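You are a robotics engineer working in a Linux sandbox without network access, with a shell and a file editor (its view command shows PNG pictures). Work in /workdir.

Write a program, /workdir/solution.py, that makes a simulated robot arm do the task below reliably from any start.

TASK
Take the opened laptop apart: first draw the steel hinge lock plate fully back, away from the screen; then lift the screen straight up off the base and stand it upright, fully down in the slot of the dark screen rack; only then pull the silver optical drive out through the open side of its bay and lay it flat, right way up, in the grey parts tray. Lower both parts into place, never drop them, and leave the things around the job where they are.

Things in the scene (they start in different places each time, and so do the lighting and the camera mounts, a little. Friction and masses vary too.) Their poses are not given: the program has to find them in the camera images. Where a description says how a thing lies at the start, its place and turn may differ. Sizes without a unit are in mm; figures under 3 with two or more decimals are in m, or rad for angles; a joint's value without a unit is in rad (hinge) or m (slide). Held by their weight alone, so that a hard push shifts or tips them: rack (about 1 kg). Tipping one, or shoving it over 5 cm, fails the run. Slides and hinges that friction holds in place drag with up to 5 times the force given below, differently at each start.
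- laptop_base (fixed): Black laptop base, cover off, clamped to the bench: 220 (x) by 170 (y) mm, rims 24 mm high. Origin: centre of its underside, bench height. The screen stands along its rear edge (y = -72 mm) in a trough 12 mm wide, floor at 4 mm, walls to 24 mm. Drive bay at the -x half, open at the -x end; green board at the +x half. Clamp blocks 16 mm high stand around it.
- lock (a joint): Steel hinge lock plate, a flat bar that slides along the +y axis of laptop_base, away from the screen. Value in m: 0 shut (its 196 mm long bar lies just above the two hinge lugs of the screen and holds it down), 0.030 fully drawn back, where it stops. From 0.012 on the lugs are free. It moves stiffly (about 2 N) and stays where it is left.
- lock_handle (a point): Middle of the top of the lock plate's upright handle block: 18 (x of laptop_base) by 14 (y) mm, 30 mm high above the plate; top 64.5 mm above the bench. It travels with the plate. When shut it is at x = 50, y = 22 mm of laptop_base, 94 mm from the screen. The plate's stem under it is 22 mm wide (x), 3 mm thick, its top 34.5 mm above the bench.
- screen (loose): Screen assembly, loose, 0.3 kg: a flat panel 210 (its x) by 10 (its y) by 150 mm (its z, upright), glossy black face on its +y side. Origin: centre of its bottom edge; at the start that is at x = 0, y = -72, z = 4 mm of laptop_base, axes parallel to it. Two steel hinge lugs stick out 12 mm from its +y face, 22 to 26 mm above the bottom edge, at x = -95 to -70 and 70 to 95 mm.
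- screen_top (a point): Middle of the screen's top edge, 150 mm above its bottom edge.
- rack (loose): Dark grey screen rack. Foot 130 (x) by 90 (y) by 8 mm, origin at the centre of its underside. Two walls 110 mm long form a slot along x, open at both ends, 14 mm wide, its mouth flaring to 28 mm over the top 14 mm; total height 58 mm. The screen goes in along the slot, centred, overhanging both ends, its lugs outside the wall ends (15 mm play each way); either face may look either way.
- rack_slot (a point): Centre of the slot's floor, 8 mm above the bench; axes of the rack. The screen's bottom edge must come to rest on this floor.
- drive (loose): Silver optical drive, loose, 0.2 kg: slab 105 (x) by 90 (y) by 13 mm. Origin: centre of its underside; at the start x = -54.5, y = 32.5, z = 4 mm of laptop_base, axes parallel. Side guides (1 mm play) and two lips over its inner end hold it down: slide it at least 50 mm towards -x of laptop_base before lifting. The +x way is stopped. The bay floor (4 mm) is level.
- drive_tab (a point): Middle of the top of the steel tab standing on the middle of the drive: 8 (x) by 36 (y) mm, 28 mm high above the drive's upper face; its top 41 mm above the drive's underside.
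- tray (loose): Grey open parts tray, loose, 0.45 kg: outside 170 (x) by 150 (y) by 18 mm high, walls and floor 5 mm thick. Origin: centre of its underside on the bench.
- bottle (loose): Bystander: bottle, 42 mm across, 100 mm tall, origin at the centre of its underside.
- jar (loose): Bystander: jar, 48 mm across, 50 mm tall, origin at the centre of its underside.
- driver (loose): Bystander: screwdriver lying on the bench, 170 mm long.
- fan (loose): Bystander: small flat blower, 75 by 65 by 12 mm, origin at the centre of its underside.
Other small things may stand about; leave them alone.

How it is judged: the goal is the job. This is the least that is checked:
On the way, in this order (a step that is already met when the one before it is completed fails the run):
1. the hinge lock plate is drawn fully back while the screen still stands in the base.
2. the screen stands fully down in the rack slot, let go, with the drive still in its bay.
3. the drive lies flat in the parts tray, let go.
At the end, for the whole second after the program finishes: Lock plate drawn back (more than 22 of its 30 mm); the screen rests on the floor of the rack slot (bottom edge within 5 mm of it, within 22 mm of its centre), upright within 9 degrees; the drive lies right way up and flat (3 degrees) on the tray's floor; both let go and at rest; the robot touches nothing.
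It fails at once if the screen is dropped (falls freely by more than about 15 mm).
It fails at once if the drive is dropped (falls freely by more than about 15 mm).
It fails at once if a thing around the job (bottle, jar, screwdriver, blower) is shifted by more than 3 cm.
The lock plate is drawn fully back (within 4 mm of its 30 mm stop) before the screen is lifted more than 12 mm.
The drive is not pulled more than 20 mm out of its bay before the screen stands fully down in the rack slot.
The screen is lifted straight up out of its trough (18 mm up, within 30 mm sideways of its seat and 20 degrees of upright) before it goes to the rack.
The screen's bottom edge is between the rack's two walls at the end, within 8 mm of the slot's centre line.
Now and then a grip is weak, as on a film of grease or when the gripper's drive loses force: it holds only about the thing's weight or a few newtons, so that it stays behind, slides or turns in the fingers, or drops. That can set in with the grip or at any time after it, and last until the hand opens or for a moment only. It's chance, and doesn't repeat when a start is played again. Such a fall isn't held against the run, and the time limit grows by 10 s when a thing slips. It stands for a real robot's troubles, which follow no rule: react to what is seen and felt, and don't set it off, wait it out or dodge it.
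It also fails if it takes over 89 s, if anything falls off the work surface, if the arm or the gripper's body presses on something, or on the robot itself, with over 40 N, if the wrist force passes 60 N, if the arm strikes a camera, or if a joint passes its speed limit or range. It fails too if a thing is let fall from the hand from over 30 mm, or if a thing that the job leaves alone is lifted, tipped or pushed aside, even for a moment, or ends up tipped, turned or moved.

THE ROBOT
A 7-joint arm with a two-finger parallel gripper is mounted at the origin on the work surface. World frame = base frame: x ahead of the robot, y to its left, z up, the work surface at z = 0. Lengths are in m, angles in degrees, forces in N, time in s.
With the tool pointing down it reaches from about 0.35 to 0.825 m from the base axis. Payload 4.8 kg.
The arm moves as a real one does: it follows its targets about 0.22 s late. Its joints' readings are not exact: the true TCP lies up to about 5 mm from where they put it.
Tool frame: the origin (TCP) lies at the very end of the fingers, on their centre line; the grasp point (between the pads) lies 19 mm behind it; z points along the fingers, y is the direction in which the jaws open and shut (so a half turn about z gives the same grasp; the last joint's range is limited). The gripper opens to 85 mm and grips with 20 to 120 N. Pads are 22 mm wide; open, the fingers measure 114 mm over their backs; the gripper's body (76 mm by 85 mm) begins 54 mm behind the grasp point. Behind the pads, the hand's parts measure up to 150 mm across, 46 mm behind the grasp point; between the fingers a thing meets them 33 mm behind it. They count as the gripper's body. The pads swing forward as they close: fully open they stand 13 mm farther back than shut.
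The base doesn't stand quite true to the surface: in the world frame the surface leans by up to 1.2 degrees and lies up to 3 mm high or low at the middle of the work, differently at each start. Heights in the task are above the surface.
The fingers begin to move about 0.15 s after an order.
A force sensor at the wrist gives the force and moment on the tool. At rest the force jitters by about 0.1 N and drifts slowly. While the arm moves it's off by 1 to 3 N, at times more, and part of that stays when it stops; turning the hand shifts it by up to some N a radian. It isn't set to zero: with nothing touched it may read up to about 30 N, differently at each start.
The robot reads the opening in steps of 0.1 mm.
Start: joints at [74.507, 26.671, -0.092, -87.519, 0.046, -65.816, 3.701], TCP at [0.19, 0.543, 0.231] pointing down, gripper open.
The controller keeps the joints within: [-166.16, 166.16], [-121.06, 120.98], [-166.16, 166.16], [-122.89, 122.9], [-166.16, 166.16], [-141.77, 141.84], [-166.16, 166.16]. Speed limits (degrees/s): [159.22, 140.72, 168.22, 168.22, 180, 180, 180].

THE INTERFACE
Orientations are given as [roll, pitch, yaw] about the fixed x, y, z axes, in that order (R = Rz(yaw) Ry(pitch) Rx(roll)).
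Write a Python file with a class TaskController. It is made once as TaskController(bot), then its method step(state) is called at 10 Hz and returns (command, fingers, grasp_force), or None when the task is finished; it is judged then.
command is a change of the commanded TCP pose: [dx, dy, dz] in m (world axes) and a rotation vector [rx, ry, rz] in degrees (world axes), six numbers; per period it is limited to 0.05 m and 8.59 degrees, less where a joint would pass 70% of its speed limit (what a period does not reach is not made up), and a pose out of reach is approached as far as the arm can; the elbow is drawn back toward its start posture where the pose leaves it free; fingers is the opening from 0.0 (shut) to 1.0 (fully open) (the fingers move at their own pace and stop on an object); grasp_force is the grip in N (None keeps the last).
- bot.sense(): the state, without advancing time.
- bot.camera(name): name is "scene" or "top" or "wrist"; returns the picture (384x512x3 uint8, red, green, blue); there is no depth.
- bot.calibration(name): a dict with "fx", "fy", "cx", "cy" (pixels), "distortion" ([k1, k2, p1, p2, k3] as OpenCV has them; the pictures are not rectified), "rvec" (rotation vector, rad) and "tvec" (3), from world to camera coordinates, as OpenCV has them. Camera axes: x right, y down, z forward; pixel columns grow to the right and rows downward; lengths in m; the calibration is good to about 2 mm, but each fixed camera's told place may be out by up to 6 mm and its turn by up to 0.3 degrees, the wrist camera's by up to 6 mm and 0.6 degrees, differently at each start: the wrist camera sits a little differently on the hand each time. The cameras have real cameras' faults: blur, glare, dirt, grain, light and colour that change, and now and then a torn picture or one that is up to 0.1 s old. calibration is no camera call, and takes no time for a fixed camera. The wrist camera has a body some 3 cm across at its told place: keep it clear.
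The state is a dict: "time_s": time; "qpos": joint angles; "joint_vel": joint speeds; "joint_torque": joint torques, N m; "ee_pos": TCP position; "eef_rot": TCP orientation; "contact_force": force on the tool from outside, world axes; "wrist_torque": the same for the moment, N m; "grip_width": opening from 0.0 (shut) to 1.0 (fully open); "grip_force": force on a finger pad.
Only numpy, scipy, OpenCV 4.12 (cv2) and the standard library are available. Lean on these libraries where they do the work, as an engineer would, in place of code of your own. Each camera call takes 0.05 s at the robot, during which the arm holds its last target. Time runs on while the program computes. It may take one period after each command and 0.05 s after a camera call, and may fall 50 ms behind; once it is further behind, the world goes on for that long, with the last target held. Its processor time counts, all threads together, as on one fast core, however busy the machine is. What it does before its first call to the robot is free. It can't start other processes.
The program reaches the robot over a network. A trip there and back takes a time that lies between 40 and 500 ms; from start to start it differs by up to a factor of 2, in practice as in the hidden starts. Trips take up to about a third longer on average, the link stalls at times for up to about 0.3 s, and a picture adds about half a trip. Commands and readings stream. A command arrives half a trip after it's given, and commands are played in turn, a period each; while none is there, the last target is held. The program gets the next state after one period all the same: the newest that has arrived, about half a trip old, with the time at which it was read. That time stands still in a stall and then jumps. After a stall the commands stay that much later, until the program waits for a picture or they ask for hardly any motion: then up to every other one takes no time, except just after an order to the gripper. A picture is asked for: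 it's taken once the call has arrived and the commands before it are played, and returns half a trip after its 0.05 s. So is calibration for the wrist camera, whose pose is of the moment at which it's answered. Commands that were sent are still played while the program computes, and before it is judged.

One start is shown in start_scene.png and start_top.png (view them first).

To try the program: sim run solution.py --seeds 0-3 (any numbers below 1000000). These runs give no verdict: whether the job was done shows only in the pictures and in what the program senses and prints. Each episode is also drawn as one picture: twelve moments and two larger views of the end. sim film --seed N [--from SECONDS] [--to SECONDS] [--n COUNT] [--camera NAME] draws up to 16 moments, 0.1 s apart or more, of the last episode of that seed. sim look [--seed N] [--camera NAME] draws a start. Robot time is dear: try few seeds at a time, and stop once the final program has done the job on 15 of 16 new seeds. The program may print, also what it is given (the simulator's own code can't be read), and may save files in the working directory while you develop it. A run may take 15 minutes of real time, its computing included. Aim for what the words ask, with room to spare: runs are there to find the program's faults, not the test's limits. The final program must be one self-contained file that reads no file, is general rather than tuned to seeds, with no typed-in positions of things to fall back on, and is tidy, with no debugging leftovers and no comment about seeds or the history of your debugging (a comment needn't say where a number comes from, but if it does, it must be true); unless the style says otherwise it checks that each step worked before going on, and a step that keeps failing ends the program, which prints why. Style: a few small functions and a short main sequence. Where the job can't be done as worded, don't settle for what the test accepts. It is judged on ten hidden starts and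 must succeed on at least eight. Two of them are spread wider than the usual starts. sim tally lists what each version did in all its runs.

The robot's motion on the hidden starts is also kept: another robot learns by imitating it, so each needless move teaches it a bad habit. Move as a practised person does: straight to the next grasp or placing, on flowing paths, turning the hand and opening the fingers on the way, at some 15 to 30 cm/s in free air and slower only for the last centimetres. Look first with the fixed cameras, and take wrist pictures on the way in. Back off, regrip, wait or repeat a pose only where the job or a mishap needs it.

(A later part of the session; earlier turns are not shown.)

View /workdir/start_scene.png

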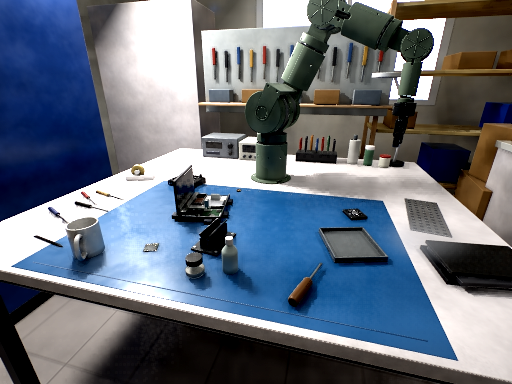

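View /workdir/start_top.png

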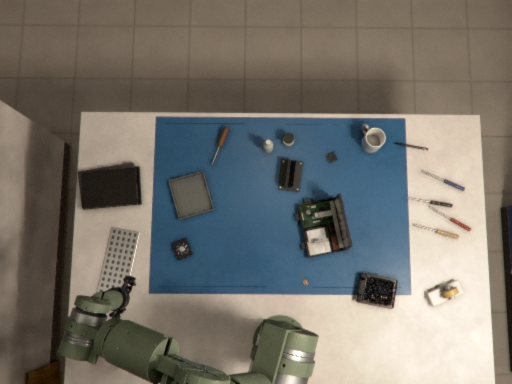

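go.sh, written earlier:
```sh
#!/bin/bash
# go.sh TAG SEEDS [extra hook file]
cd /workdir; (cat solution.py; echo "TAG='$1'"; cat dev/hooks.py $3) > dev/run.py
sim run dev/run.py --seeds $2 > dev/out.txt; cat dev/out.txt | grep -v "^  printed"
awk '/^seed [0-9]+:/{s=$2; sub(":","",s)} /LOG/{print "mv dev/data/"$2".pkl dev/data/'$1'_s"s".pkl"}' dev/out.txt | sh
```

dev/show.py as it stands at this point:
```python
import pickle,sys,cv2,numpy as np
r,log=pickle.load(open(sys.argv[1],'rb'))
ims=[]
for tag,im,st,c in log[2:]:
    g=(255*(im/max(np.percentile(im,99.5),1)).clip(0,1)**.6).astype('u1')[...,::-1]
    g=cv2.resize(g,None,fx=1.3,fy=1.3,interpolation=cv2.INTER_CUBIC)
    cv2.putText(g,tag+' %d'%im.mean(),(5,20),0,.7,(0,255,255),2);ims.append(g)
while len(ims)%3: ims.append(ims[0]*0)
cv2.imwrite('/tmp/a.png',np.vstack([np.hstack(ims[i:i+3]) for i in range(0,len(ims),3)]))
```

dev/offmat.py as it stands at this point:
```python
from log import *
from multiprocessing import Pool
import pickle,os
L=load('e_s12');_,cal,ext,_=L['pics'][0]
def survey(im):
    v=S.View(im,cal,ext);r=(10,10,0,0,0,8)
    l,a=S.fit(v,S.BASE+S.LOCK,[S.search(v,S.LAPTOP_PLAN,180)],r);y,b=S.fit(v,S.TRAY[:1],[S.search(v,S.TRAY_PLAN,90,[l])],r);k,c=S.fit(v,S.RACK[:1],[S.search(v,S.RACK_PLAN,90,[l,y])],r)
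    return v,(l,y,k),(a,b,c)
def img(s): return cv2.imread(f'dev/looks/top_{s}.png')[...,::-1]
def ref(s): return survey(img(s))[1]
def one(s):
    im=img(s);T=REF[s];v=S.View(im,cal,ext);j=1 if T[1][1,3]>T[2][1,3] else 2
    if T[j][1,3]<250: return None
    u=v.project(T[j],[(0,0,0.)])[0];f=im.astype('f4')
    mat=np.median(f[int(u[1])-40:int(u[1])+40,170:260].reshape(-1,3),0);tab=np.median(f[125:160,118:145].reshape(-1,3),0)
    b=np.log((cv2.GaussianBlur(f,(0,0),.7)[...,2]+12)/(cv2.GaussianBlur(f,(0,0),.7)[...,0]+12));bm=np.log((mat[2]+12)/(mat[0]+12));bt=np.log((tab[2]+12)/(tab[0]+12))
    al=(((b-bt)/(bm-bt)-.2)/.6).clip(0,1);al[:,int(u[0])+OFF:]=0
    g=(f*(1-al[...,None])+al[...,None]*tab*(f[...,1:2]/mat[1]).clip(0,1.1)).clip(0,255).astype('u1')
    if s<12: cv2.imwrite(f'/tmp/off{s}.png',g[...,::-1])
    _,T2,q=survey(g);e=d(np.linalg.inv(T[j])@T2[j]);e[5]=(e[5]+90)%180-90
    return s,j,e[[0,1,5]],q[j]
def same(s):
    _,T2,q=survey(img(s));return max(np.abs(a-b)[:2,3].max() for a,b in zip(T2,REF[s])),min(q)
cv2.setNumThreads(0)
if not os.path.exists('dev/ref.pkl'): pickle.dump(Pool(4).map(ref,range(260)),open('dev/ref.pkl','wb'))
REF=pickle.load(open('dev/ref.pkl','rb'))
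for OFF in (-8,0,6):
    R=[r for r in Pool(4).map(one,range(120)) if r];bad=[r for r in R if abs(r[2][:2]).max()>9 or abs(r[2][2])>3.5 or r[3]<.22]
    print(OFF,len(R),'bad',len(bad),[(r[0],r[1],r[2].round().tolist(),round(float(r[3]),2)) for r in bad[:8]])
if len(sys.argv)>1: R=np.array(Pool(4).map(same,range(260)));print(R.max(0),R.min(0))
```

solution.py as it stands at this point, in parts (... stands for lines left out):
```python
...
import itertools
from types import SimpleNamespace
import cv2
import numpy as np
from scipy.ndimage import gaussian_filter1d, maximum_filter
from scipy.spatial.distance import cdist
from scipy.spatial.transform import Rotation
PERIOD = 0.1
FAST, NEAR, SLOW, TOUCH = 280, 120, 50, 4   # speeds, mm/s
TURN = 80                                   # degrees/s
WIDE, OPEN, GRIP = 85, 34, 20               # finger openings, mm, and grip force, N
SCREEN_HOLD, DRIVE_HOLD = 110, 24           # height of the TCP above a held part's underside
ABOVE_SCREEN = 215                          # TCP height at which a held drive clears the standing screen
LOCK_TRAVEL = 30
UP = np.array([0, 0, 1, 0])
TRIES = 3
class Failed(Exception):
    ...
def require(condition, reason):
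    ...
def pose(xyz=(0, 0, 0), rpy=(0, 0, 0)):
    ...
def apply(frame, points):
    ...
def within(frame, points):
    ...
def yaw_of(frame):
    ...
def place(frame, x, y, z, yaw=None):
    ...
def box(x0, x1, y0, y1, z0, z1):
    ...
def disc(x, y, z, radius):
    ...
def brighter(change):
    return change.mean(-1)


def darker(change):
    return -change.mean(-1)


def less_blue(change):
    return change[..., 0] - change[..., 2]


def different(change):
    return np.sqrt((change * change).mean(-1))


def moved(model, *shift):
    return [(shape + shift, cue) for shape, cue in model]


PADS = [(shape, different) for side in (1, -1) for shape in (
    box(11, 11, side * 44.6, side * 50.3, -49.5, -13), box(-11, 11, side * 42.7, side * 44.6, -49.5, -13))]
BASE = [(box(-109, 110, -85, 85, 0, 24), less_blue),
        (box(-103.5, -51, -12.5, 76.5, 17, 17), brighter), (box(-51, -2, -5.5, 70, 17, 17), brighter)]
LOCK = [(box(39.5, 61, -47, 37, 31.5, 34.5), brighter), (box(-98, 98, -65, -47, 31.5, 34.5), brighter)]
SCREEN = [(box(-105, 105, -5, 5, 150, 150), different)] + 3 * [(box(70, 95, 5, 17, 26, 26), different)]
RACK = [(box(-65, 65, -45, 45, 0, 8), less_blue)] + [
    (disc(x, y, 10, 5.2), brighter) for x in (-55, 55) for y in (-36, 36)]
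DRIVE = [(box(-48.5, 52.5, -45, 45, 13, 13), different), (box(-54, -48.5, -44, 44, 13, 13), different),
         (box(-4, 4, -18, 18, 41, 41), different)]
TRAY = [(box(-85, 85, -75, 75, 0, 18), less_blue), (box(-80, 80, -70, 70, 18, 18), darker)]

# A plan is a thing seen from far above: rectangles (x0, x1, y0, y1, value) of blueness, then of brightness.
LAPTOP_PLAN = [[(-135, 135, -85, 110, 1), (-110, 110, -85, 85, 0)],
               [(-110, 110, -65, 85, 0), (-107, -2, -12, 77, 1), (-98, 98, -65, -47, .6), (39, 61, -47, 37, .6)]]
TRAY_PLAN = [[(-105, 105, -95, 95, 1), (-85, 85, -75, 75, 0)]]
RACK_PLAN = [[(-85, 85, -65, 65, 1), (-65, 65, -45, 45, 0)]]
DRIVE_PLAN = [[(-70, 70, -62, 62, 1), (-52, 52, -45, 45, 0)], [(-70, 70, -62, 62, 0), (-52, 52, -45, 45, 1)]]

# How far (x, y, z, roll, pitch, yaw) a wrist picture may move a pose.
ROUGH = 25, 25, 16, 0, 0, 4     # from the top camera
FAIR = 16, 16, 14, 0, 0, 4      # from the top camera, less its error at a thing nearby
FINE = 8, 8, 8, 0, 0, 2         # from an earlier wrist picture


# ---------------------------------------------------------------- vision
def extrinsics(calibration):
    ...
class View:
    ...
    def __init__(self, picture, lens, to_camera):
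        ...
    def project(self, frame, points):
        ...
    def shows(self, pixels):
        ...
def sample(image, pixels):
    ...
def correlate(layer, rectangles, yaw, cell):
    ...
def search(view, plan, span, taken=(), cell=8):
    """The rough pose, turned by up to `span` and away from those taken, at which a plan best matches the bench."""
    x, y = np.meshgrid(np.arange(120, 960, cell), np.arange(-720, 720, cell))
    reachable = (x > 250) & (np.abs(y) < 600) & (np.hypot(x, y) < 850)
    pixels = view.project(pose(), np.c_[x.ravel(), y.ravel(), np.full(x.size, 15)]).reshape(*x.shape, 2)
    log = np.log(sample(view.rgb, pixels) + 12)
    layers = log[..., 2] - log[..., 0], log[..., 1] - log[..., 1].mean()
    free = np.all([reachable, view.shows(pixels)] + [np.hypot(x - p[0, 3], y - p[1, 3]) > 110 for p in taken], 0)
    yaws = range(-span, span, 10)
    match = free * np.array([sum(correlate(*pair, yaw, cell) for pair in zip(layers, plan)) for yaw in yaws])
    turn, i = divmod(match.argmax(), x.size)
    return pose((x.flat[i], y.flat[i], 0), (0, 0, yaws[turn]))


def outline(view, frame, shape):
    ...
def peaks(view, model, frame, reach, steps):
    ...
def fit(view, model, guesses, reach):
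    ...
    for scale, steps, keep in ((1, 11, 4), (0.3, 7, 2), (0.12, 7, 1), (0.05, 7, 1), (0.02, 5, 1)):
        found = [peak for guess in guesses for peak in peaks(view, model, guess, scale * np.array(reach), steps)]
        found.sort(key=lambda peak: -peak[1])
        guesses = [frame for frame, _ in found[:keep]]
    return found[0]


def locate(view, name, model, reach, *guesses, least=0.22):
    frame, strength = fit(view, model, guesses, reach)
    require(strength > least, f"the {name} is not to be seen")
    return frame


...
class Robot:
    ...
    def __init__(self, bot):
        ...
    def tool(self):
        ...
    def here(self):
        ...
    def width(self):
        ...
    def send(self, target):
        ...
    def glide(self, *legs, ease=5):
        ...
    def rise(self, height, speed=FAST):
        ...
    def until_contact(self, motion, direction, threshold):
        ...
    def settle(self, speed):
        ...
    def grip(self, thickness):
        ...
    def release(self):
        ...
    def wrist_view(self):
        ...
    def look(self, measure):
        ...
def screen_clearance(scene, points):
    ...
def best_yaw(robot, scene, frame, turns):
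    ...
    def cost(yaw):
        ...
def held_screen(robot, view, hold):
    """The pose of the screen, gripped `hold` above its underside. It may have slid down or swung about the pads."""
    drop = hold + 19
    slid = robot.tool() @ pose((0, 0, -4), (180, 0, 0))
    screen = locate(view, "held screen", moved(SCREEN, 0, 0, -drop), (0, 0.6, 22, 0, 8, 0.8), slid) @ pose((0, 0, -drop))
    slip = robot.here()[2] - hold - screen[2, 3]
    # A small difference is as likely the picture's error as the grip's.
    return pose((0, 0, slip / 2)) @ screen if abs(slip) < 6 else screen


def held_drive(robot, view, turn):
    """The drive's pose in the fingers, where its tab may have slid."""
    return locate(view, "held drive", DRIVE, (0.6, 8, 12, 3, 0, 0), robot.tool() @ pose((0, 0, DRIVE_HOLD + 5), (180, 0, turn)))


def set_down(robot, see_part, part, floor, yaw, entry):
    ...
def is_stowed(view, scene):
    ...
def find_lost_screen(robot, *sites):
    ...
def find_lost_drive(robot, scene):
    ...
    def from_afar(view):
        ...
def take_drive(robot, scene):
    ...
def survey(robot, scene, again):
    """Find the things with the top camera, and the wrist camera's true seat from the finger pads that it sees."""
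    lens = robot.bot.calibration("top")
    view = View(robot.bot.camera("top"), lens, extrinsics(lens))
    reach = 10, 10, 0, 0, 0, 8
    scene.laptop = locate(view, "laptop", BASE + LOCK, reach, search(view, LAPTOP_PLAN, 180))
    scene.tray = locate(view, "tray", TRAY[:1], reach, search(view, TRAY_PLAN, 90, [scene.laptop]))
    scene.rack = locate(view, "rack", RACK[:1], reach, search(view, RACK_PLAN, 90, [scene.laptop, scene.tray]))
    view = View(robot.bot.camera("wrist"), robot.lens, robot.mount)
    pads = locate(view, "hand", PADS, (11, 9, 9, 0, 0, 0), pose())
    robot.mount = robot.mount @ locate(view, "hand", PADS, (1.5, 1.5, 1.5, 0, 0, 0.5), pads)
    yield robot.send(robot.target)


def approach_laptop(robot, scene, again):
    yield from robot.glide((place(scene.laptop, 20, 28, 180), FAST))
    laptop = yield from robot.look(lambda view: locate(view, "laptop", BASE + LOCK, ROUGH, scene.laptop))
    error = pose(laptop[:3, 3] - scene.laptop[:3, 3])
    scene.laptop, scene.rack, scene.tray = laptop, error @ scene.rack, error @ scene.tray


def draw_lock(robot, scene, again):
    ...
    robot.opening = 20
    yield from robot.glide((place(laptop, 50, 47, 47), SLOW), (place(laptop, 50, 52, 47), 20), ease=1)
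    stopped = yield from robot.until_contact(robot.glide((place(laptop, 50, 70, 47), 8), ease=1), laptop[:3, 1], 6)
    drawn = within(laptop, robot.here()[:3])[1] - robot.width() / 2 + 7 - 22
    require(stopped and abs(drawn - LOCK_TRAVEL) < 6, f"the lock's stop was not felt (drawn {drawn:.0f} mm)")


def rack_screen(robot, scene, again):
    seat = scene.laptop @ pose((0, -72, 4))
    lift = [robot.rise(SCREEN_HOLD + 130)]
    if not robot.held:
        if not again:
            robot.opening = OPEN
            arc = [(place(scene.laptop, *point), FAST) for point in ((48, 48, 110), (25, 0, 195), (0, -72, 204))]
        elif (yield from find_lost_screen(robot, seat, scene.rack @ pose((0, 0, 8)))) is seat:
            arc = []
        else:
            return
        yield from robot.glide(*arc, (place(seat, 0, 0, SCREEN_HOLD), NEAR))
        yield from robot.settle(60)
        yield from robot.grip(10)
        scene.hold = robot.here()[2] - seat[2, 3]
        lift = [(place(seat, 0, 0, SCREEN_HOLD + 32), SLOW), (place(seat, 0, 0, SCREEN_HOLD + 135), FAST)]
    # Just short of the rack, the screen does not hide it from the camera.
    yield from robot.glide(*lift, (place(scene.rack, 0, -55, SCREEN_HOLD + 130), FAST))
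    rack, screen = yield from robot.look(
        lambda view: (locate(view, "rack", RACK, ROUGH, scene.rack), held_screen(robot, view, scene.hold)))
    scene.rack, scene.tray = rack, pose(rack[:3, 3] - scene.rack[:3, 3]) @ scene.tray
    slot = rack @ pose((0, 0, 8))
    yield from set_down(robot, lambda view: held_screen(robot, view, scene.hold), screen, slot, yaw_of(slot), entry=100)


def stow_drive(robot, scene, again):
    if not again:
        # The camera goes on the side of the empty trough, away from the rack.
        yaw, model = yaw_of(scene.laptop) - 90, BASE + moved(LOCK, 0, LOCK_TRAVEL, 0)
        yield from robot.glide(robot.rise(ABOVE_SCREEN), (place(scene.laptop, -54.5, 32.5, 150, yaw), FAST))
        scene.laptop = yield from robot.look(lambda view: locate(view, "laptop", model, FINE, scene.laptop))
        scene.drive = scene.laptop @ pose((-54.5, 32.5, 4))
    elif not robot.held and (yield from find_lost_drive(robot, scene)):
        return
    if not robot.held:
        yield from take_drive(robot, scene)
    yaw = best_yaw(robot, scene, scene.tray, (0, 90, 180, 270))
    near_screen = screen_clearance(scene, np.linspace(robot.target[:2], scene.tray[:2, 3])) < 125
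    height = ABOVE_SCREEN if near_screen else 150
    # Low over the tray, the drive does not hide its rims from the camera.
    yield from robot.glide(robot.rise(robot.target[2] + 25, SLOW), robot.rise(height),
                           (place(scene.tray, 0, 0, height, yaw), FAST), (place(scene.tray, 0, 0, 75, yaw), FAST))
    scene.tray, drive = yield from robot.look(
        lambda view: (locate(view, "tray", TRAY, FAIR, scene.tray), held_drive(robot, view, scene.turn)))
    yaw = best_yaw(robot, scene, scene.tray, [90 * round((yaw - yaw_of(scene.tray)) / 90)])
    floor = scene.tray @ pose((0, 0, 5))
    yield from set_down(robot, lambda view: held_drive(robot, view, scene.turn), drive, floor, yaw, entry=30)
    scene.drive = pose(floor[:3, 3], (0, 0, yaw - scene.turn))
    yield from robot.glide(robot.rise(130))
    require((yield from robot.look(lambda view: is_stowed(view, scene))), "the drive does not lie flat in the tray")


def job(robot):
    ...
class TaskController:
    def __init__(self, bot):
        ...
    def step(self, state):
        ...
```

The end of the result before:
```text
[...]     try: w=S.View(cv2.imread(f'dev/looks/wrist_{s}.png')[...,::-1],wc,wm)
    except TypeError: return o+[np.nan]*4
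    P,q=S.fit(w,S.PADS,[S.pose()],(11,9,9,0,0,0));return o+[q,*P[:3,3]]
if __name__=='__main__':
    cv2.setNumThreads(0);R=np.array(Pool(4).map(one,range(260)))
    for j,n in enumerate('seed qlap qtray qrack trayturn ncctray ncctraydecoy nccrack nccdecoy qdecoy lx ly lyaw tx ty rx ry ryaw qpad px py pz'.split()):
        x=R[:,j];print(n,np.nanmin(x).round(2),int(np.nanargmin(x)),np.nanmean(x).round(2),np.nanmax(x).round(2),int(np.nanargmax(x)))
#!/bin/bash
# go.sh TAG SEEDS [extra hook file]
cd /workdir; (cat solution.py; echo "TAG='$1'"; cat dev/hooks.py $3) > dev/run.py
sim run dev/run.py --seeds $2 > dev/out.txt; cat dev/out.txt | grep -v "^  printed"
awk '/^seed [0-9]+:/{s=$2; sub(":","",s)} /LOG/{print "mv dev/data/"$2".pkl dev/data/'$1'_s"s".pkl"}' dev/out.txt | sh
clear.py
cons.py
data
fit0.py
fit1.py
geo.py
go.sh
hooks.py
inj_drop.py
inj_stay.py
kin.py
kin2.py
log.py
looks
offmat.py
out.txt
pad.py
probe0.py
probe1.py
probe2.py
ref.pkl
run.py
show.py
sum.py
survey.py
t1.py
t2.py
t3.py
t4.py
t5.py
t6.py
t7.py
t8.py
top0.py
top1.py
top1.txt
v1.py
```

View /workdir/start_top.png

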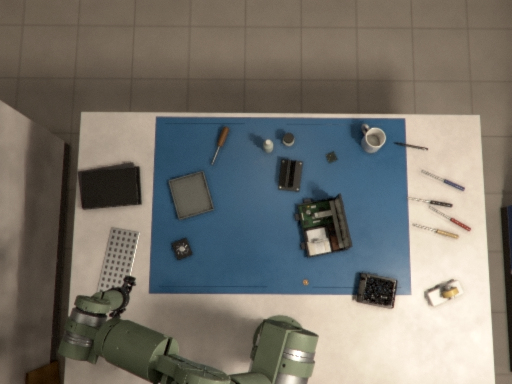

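```bash
cd /workdir && ls /tmp/off*.png && python3 -c "
import cv2,glob,numpy as np
f=sorted(glob.glob('/tmp/off*.png'))[:6]
ims=[cv2.resize(cv2.imread(x)[100:310,90:430],None,fx=1.5,fy=1.5) for x in f]
cv2.imwrite('/tmp/a.png',np.vstack([np.hstack(ims[i:i+2]) for i in (0,2,4)]))"; sed -n 325,345p solution.py
```

View /tmp/a.png

```text
/tmp/off1.png
/tmp/off10.png
/tmp/off4.png
/tmp/off5.png
/tmp/off6.png
/tmp/off7.png
/tmp/off8.png
/tmp/off9.png
        try:
            return measure(self.wrist_view())
        except Failed:
            return measure(self.wrist_view())


# ---------------------------------------------------------------- parts of the job

def screen_clearance(scene, points):
    """How near points come to the racked screen, seen from above."""
    screen = apply(scene.rack, np.linspace((-105, 0, 0), (105, 0, 0), 22))
    return cdist(np.atleast_2d(points)[:, :2], screen[:, :2]).min()


def best_yaw(robot, scene, frame, turns):
    """The nearest of some turns to a thing that suits the last joint and keeps the camera off the screen."""
    def cost(yaw):
        camera = apply(pose(frame[:3, 3], (0, 0, yaw)), (80, 0, 0))
        twist = abs(yaw - np.degrees(np.arctan2(frame[1, 3], frame[0, 3])))
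        return abs(yaw - robot.target[3]) + 1000 * (twist > 150) + 500 * (screen_clearance(scene, camera) < 45)
    return min((yaw_of(frame) + turn + laps for turn in turns for laps in (-360, 0, 360)), key=cost)
```

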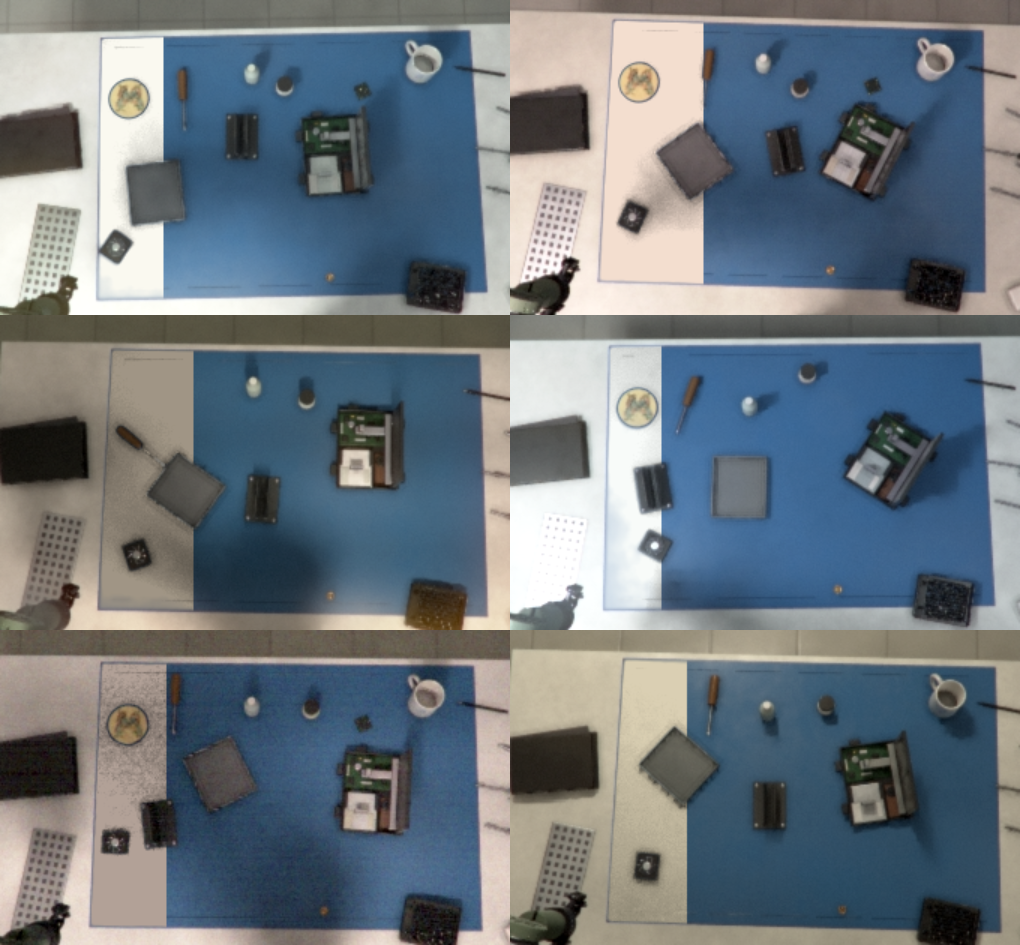

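```bash
cd /workdir && python3 - <<'E'
s=open('solution.py').read()
old=s[s.index("# A plan is a thing seen"):s.index("# How far (x, y, z")]
new='''# A plan is a thing seen from far above: rectangles (x0, x1, y0, y1, value) in some layers of the bench's map.
LAPTOP_PLAN = {"blue": [(-135, 135, -85, 110, 1), (-110, 110, -85, 85, 0)],
               "bright": [(-110, 110, -65, 85, 0), (-107, -2, -12, 77, 1), (-98, 98, -65, -47, .6),
                          (39, 61, -47, 37, .6)]}
TRAY_PLAN = {"bare": [(-105, 105, -95, 95, 1), (-85, 85, -75, 75, 0)]}
RACK_PLAN = {"bare": [(-85, 85, -65, 65, 1), (-65, 65, -45, 45, 0)]}
DRIVE_PLAN = {"blue": [(-70, 70, -62, 62, 1), (-52, 52, -45, 45, 0)],
              "bright": [(-70, 70, -62, 62, 0), (-52, 52, -45, 45, 1)]}

'''
s=s.replace(old,new)
s=s.replace('''    layers = log[..., 2] - log[..., 0], log[..., 1] - log[..., 1].mean()
''','''    blue, bright = log[..., 2] - log[..., 0], log[..., 1] - np.median(log[reachable, 1])
    # The bare bench is either the blue mat or the much brighter table.
    layers = {"blue": blue, "bright": bright, "bare": np.maximum(blue, 2.5 * (bright - 0.3))}
''')
s=s.replace("sum(correlate(*pair, yaw, cell) for pair in zip(layers, plan))","sum(correlate(layers[key], plan[key], yaw, cell) for key in plan)")
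s=s.replace("(x > 250) &","(x > 300) &")
open('solution.py','w').write(s)
E
sed -i 's/for OFF in (-8,0,6)/for OFF in (-14,-8,0)/' dev/offmat.py; python3 dev/offmat.py x 2>&1 | tail
```

```text
-14 90 bad 1 [(32, 1, [341.0, 80.0, -11.0], 0.26)]
-8 90 bad 11 [(4, 1, [1.0, 185.0, -52.0], 0.18), (5, 2, [1.0, -4.0, 4.0], 0.39), (12, 2, [-13.0, 19.0, 86.0], 0.23), (32, 1, [341.0, 80.0, -11.0], 0.26), (39, 1, [2.0, 11.0, 88.0], 0.28), (46, 2, [0.0, -1.0, 4.0], 0.43), (53, 2, [-4.0, 18.0, 6.0], 0.2), (69, 2, [14.0, 22.0, -88.0], 0.26)]
0 90 bad 24 [(4, 1, [-26.0, 183.0, 38.0], 0.17), (8, 1, [-14.0, 9.0, -90.0], 0.25), (12, 2, [3.0, 14.0, -19.0], 0.17), (20, 2, [-182.0, -857.0, 81.0], 0.12), (30, 2, [-179.0, 71.0, -8.0], 0.19), (32, 1, [341.0, 80.0, -11.0], 0.26), (33, 1, [-4.0, -2.0, 4.0], 0.3), (36, 2, [0.0, 0.0, -4.0], 0.29)]
[444.6   0.6] [0.0 0.0]
```

```bash
cd /workdir && cat > dev/om2.py <<'E'
exec(open('dev/offmat.py').read().split("for OFF in")[0])
R=np.array(Pool(4).map(same,range(260)));bad=np.where((R[:,0]>6)|(R[:,1]<.3))[0];print(bad,R[bad])
ims=[]
for s in bad[:6]:
    im=img(s);v,T,q=survey(im);g=cv2.resize(im[...,::-1],None,fx=2,fy=2)
    for t,m in zip(T,(S.BASE,S.TRAY,S.RACK)): cv2.polylines(g,[cv2.convexHull((2*v.project(t,m[0][0])).astype('i4'))],True,(0,0,255))
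    ims.append(g[200:620,180:860])
while len(ims)%2: ims.append(ims[0]*0)
if ims: cv2.imwrite('/tmp/a.png',np.vstack([np.hstack(ims[i:i+2]) for i in range(0,len(ims),2)]))
E
python3 dev/om2.py
```

View /tmp/a.png

```text
[ 32 158 248] [[182.0   0.0]
 [  7.0   0.2]
 [444.6   0.1]]
```

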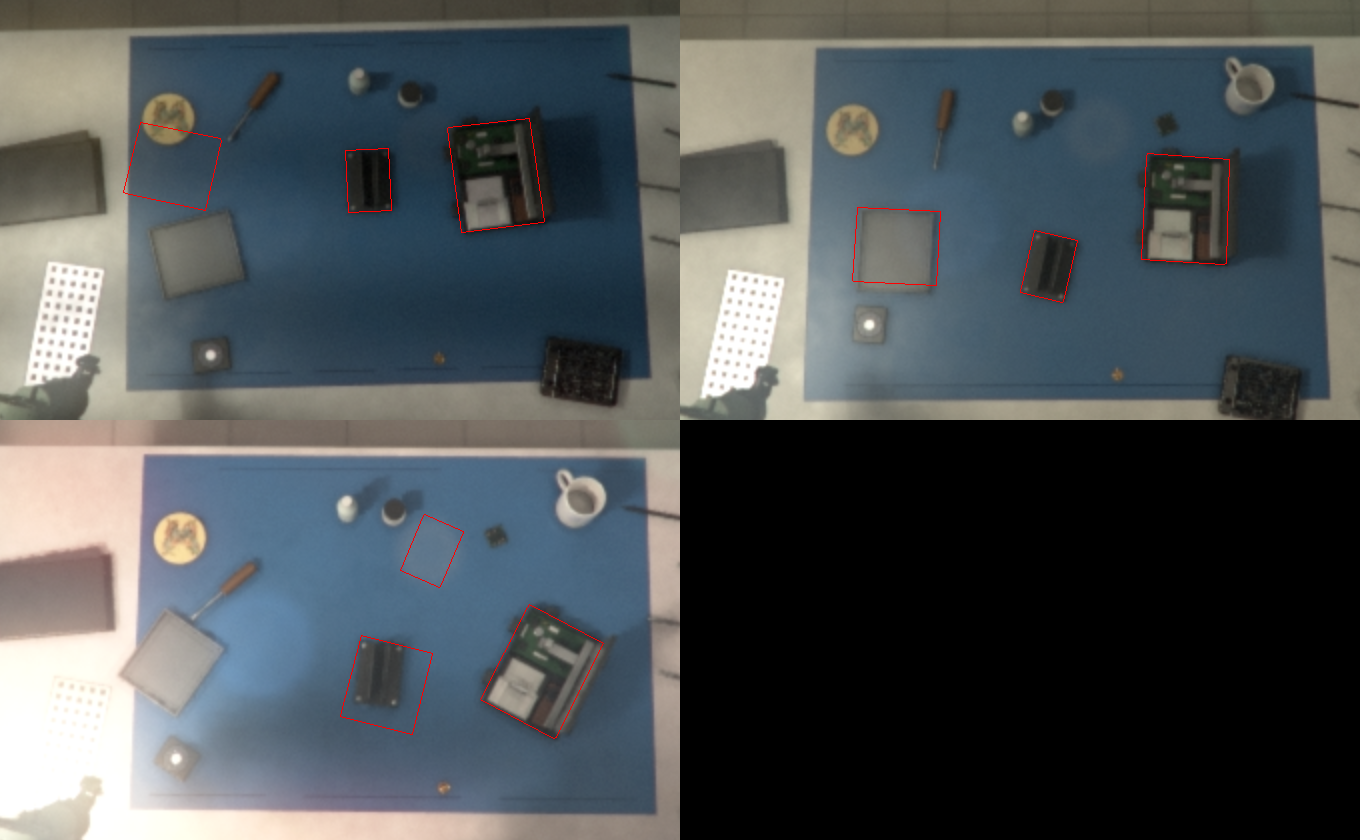

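```bash
cd /workdir && python3 - <<'E'
s=open('solution.py').read()
s=s.replace('''TRAY_PLAN = {"bare": [(-105, 105, -95, 95, 1), (-85, 85, -75, 75, 0)]}
RACK_PLAN = {"bare": [(-85, 85, -65, 65, 1), (-65, 65, -45, 45, 0)]}
''','''TRAY_PLANS = [{layer: [(-105, 105, -95, 95, 1), (-85, 85, -75, 75, 0)]} for layer in ("blue", "bare")]
RACK_PLANS = [{layer: [(-85, 85, -65, 65, 1), (-65, 65, -45, 45, 0)]} for layer in ("blue", "bare")]
''')
s=s.replace('''def less_blue(change):
    return change[..., 0] - change[..., 2]
''','''def less_blue(change):
    return change[..., 0] - change[..., 2]


def off_bench(change):
    return np.maximum(less_blue(change), darker(change))
''')
s=s.replace("RACK = [(box(-65, 65, -45, 45, 0, 8), less_blue)]","RACK = [(box(-65, 65, -45, 45, 0, 8), off_bench)]").replace("TRAY = [(box(-85, 85, -75, 75, 0, 18), less_blue)","TRAY = [(box(-85, 85, -75, 75, 0, 18), off_bench)")
open('solution.py','w').write(s)
t=open('dev/offmat.py').read()
t=t.replace("[S.search(v,S.TRAY_PLAN,90,[l])]","[S.search(v,p,90,[l]) for p in S.TRAY_PLANS]").replace("[S.search(v,S.RACK_PLAN,90,[l,y])]","[S.search(v,p,90,[l,y]) for p in S.RACK_PLANS]")
open('dev/offmat.py','w').write(t)
E
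python3 dev/offmat.py 2>&1 | tail; python3 dev/om2.py; cat dev/log.py dev/t3.py dev/hooks.py
```

```text
-14 90 bad 0 []
-8 90 bad 2 [(51, 2, [-1.0, -2.0, -4.0], 0.62), (117, 2, [-0.0, 4.0, -9.0], 0.51)]
0 90 bad 18 [(4, 1, [-15.0, 165.0, 36.0], 0.3), (8, 1, [-10.0, 4.0, 88.0], 0.42), (12, 2, [1.0, 39.0, 0.0], 0.47), (20, 2, [-209.0, 74.0, -8.0], 0.31), (30, 2, [225.0, 19.0, -9.0], 0.4), (32, 1, [341.0, 80.0, -11.0], 0.28), (39, 1, [7.0, 9.0, 87.0], 0.33), (50, 1, [10.0, 5.0, 89.0], 0.43)]
[] []
import pickle,sys,numpy as np,cv2
sys.path.insert(0,'/workdir');import solution as S
from scipy.spatial.transform import Rotation
np.set_printoptions(precision=1,suppress=True,linewidth=200,floatmode='fixed')
def d(T): return np.r_[T[:3,3],Rotation.from_matrix(T[:3,:3]).as_euler('xyz',degrees=True)]
def load(n):
    L={'steps':[],'fits':[],'pics':[]};f=open(f'/workdir/dev/data/{n}.pkl','rb')
    while True:
        try:k,v=pickle.load(f)
        except EOFError:return L
        L[k].append(v)
def draw(L,i,extra=None,z=1.3):
    im,c,t,tm=L['pics'][i];v=S.View(im,c,t)
    g=(255*(im/max(np.percentile(im,99.5),1)).clip(0,1)**.6).astype('u1')[...,::-1];g=cv2.resize(g,None,fx=z,fy=z,interpolation=cv2.INTER_CUBIC)
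    txt='%d t=%.1f'%(i,tm)
    for j,m,_,_,T,q in (extra or L['fits']):
        if j==i:
            txt+=' %.2f'%q
            for s,_ in m:
                for p in v.project(T,S.outline(v,T,s)[0]) if len(S.outline(v,T,s)[0]) else []: cv2.circle(g,tuple(((p+.5)*z-.5).round().astype(int).tolist()),1,(0,0,255),-1)
    cv2.putText(g,txt,(5,20),0,.6,(0,255,255),2);return g
def sheet(ims,f='/tmp/a.png',n=3):
    while len(ims)%n: ims.append(ims[0]*0)
    cv2.imwrite(f,np.vstack([np.hstack(ims[i:i+n]) for i in range(0,len(ims),n)]))
if __name__=='__main__':
    L=load(sys.argv[1]);f0=L['steps'][0]['contact_force']
    for i,m,a,r,T,q in L['fits']: print(i,'t%.1f'%L['pics'][i][3],len(m),d(T),'moved',d(np.linalg.inv(a)@T),'%.2f'%q)
    if len(sys.argv)>2:
      for s in L['steps']:
        if float(sys.argv[2])<=s['time_s']<=float(sys.argv[3]):
            p=s['ee_pos']*1e3;print('%.2f'%s['time_s'],s['target'],'err',p-s['target'][:3],'F',s['contact_force']-f0,'w %.1f g %.0f'%(s['grip_width']*85,s['grip_force']),s['where'])
    sheet([draw(L,i) for i in range(len(L['pics']))])
from log import *
tag=sys.argv[1];ims=[]
for s in sys.argv[3:]:
    L=load(f'{tag}_s{s}')
    for i in eval(sys.argv[2]):
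        ims.append(draw(L,i,z=1.3) if i<len(L['pics']) else ims[0]*0)
sheet(ims)

# ---- development hooks
import pickle
_fit=fit;_V=View;_TC=TaskController;_G={'f':None,'n':0,'t':0}
def _w(k,v): pickle.dump((k,v),_G['f']);_G['f'].flush()
class View(_V):
    def __init__(s,p,c,t):
        _V.__init__(s,p,c,t);s.id=_G['n'];_G['n']+=1;_w('pics',(p,dict(c),t,_G['t']))
def fit(view,model,frame,reach,*a,**k):
    T,q=_fit(view,model,frame,reach,*a,**k)
    _w('fits',(view.id,[(s,c.__name__) for s,c in model],frame[0],reach,T,q))
    return T,q
class TaskController(_TC):
    def __init__(s,bot):
        n='%s_%d'%(TAG,abs(bot.sense()['contact_force'][0]*1e5));print('LOG',n);_G.update(f=open(f'/workdir/dev/data/{n}.pkl','wb'),n=0,t=0)
        _TC.__init__(s,bot)
    def step(s,st):
        _G['t']=st['time_s']
        r=_TC.step(s,st)
        g=s.commands;w=[]
        while g is not None and getattr(g,'gi_frame',None): w.append(g.gi_code.co_name);g=g.gi_yieldfrom
        _w('steps',dict(st,target=s.robot.target.copy(),opening=s.robot.opening,held=s.robot.held,where='/'.join(w[1:])))
        return r
```

```bash
cd /workdir && python3 - <<'E'
s=open('solution.py').read()
s=s.replace('''    scene.tray = locate(view, "tray", TRAY[:1], reach, search(view, TRAY_PLAN, 90, [scene.laptop]))
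    scene.rack = locate(view, "rack", RACK[:1], reach, search(view, RACK_PLAN, 90, [scene.laptop, scene.tray]))
''','''    guesses = [search(view, plan, 90, [scene.laptop]) for plan in TRAY_PLANS]
    scene.tray = locate(view, "tray", TRAY[:1], reach, *guesses)
    guesses = [search(view, plan, 90, [scene.laptop, scene.tray]) for plan in RACK_PLANS]
    scene.rack = locate(view, "rack", RACK[:1], reach, *guesses)
''')
open('solution.py','w').write(s)
E
cat > dev/t9.py <<'E'
from log import *
import glob,os,time
cv2.setNumThreads(0)
for f in sorted(glob.glob('dev/data/[cdefg]*_s*.pkl')):
    n=os.path.basename(f)[:-4];L=load(n)
    for i,m,a,r,T,q in L['fits']:
        if i<2 or r[2]<14: continue
        for name,M in (('rack',S.RACK),('tray',S.TRAY)):
            if m[0][0].shape==M[0][0].shape and np.allclose(m[0][0],M[0][0]):
                v=S.View(*L['pics'][i][:3]);old=[(M[0][0],S.less_blue)]+M[1:]
                T0,q0=S.fit(v,old,[a],r);T1,q1=S.fit(v,M,[a],r)
                print(n,name,d(np.linalg.inv(T0)@T1)[[0,1,2,5]],'%.2f %.2f'%(q0,q1))
v=S.View(*L['pics'][0][:3]);t=time.process_time();S.search(v,S.LAPTOP_PLAN,180);print(time.process_time()-t);t=time.process_time();S.search(v,S.TRAY_PLANS[0],90);print(time.process_time()-t)
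E
python3 dev/t9.py
```

```text
c_s2 rack [-0.0  0.0  0.0  0.0] 0.50 0.50
c_s2 tray [-0.5 -2.8 -7.4 -0.1] 0.22 0.24
c_s3 rack [ 0.0 -0.1  0.7  0.0] 0.56 0.56
c_s3 tray [-0.9  8.1 16.5 -0.1] 0.23 0.24
c_s4 rack [-0.0  0.0  0.0  0.0] 0.57 0.58
c_s4 tray [ 0.0 -0.0  0.1  0.1] 0.32 0.32
c_s5 rack [-0.0 -0.0 -0.0 -0.0] 0.57 0.57
c_s5 tray [0.0 0.0 0.0 0.0] 0.33 0.34
c_s6 rack [-0.4  0.1 -0.8  0.2] 0.52 0.52
c_s6 tray [-2.8 -0.8 10.4 -0.2] 0.27 0.27
c_s7 rack [0.0 0.0 0.0 0.0] 0.57 0.57
c_s7 tray [0.0 0.0 0.0 0.0] 0.51 0.51
d_s2 rack [-0.1  0.1 -0.2 -0.1] 0.50 0.50
d_s2 tray [0.0 0.0 0.0 0.0] 0.31 0.32
d_s3 rack [ 0.0 -0.0  0.0  0.0] 0.57 0.57
d_s3 tray [-0.2  0.5 -1.4  0.0] 0.36 0.38
d_s3 tray [-0.0  0.0  0.0  0.0] 0.47 0.47
e_s12 rack [ 0.0  0.0  0.0 -0.0] 0.61 0.61
e_s12 tray [0.3 0.0 1.1 0.1] 0.40 0.43
e_s12 tray [ 0.0  0.0  0.6 -0.1] 0.53 0.53
e_s13 rack [ 0.0  0.0  0.0 -0.0] 0.57 0.58
e_s13 tray [-0.1 -0.0 -0.3  0.1] 0.36 0.37
e_s13 tray [ 0.0  0.0  0.0 -0.0] 0.49 0.49
e_s14 rack [-0.0  0.0  0.0 -0.0] 0.57 0.57
e_s14 tray [ 0.0  0.0  0.1 -0.0] 0.41 0.42
e_s14 tray [ 0.0  0.0  0.0 -0.0] 0.49 0.49
e_s15 rack [ 0.0 -0.0  0.0 -0.0] 0.59 0.59
e_s15 tray [-0.0  0.0  0.0  0.0] 0.41 0.41
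e_s15 tray [ 0.0  0.1 -0.2 -0.1] 0.50 0.50
e_s16 rack [ 0.0 -0.0  0.0  0.0] 0.56 0.56
e_s16 tray [-0.2  0.3 -0.8 -0.4] 0.32 0.33
e_s16 tray [ 0.0 -0.0  0.0 -0.0] 0.46 0.47
e_s17 rack [-0.2  0.3 -0.8  0.1] 0.56 0.56
e_s17 tray [0.1 0.1 0.3 0.0] 0.40 0.42
e_s17 tray [0.0 0.0 0.0 0.0] 0.50 0.50
e_s18 rack [-0.0  0.0  0.0  0.0] 0.49 0.49
e_s18 tray [0.0 0.0 0.2 0.0] 0.29 0.29
e_s18 tray [ 0.0  0.0  0.0 -0.0] 0.43 0.43
e_s19 rack [-0.0 -0.0  0.0 -0.0] 0.57 0.57
e_s19 tray [-0.0  0.1  0.0  0.1] 0.43 0.45
e_s19 tray [ 0.0  0.0  0.0 -0.0] 0.52 0.52
f_s20 rack [0.0 0.0 0.0 0.0] 0.61 0.61
f_s20 tray [ 0.0  0.1  0.1 -0.2] 0.40 0.41
f_s20 tray [-0.0 -0.0  0.0 -0.0] 0.50 0.50
f_s21 rack [ 0.0  0.0  0.3 -0.0] 0.59 0.59
f_s21 tray [-0.1  0.0 -0.0 -0.1] 0.39 0.40
f_s21 tray [ 0.1 -0.2  0.4  0.0] 0.52 0.52
0.522373022
0.05624768300000227
```

```bash
cd /workdir && python3 - <<'E'
s=open('solution.py').read()
def rep(a,b):
    global s
    assert s.count(a)==1,a
    s=s.replace(a,b)
rep('''SCREEN = [(box(-105''','''# The screen's top edge, and the one lug in the camera's sight, repeated so that its short outline counts.
SCREEN = [(box(-105''')
rep('''    screen = locate(view, "held screen", moved(SCREEN, 0, 0, -drop), (0, 0.6, 22, 0, 8, 0.8), slid) @ pose((0, 0, -drop))
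''','''    pivot = locate(view, "held screen", moved(SCREEN, 0, 0, -drop), (0, 0.6, 22, 0, 8, 0.8), slid)
    screen = pivot @ pose((0, 0, -drop))
''')
rep('''    return locate(view, "held drive", DRIVE, (0.6, 8, 12, 3, 0, 0), robot.tool() @ pose((0, 0, DRIVE_HOLD + 5), (180, 0, turn)))
''','''    slid = robot.tool() @ pose((0, 0, DRIVE_HOLD + 5), (180, 0, turn))
    return locate(view, "held drive", DRIVE, (0.6, 8, 12, 3, 0, 0), slid)
''')
rep("least=0.22","least=0.2")
rep('''def approach_laptop(robot, scene, again):
''','''def approach_laptop(robot, scene, again):
    """Go over the laptop and see it closely. The top camera's error here also corrects the rack and the tray."""
''')
rep('''def rack_screen(robot, scene, again):
''','''def rack_screen(robot, scene, again):
    """Grip the screen's top edge, lift it straight out of its trough and stand it in the rack."""
''')
rep('''def stow_drive(robot, scene, again):
''','''def stow_drive(robot, scene, again):
    """Slide the drive out of its bay, carry it by its tab and lay it in the tray."""
''')
open('solution.py','w').write(s)
E
awk 'length>120{print FILENAME": "FNR": "length}' solution.py; cat dev/inj_stay.py dev/inj_drop.py dev/sum.py; dev/go.sh g 22-24
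```

```text
# fault injection: the first grips on the screen and the drive do not hold
_TC2=TaskController
class TaskController(_TC2):
    def step(s,st):
        r=_TC2.step(s,st)
        if r is None: return r
        d=s.__dict__.setdefault('inj',{})
        h=s.robot.held;z=st['ee_pos'][2]*1e3
        if h and h not in d: d[h]=z
        if h and d[h] is not None:
            if z<d[h]+(46 if h==10 else 22): return r[0],(h+1.)/85,r[2]
            d[h]=None
        return r
# fault injection: the drive falls out in mid-carry
_TC2=TaskController
class TaskController(_TC2):
    def step(s,st):
        r=_TC2.step(s,st)
        if r is None: return r
        d=s.__dict__.setdefault('inj',{'n':0})
        p=st['ee_pos'][:2]*1e3
        if s.robot.held==8:
            d.setdefault('p',p)
            if np.linalg.norm(p-d['p'])>60 and d['n']<3: d['n']+=1;return r[0],10/85,r[2]
        return r
from log import *
import itertools
for n in sys.argv[1:]:
    L=load(n);St=L['steps'];f0=St[0]['contact_force']
    print('==',n,'T=%.1f'%St[-1]['time_s'],' q:',' '.join('%d:%.2f'%(f[0],f[5]) for f in L['fits']))
    o=[]
    for w,g in itertools.groupby(St,key=lambda s:s['where']):
        g=list(g);F=np.array([s['contact_force']-f0 for s in g]);i=np.linalg.norm(F,axis=1).argmax()
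        if np.linalg.norm(F[i])>9: o.append('%s@%.1f %s'%('/'.join(x[:7] for x in w.split('/')[-2:]),g[i]['time_s'],F[i].round().astype(int)))
    print('   ',' | '.join(o))
    r=[]
    for w,g in itertools.groupby(St,key=lambda s:s['where']):
        g=list(g)
        if w.endswith('set_down/until_contact'):
            z=np.array([s['target'][2] for s in g]);k=np.where(abs(-np.diff(z)-.4)<.001)[0]
            if len(k): r.append('contact %+.1f, %.1fs'%(g[-1]['ee_pos'][2]*1e3-(z[k[0]]-6),g[-1]['time_s']-g[k[0]]['time_s']))
            else: r.append('EARLY')
    print('   ',r,'q7 %.0f..%.0f'%(min(s['qpos'][6] for s in St),max(s['qpos'][6] for s in St)))
seed 22: ran (39.54 s, 1.29 s of it while the program computed)
  peaks (forces smoothed over 0.04 s; joint_speed as a share of its limit): {'wrist_N': 23.8, 'joint_speed': 0.27}
    LOG g_526025
    stow_drive: the part slipped out of the fingers
seed 23: ran (33.42 s, 1.2 s of it while the program computed)
  peaks (forces smoothed over 0.04 s; joint_speed as a share of its limit): {'wrist_N': 50.93, 'joint_speed': 0.25}
    LOG g_1664990
seed 24: ran (31.74 s, 1.34 s of it while the program computed)
  peaks (forces smoothed over 0.04 s; joint_speed as a share of its limit): {'wrist_N': 59.06, 'joint_speed': 0.25}
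    LOG g_230252
seed 22 drawn, picture: /workdir/pics/film_31_22.png
seed 23 drawn, picture: /workdir/pics/film_31_23.png
seed 24 drawn, picture: /workdir/pics/film_31_24.png
3 run
```

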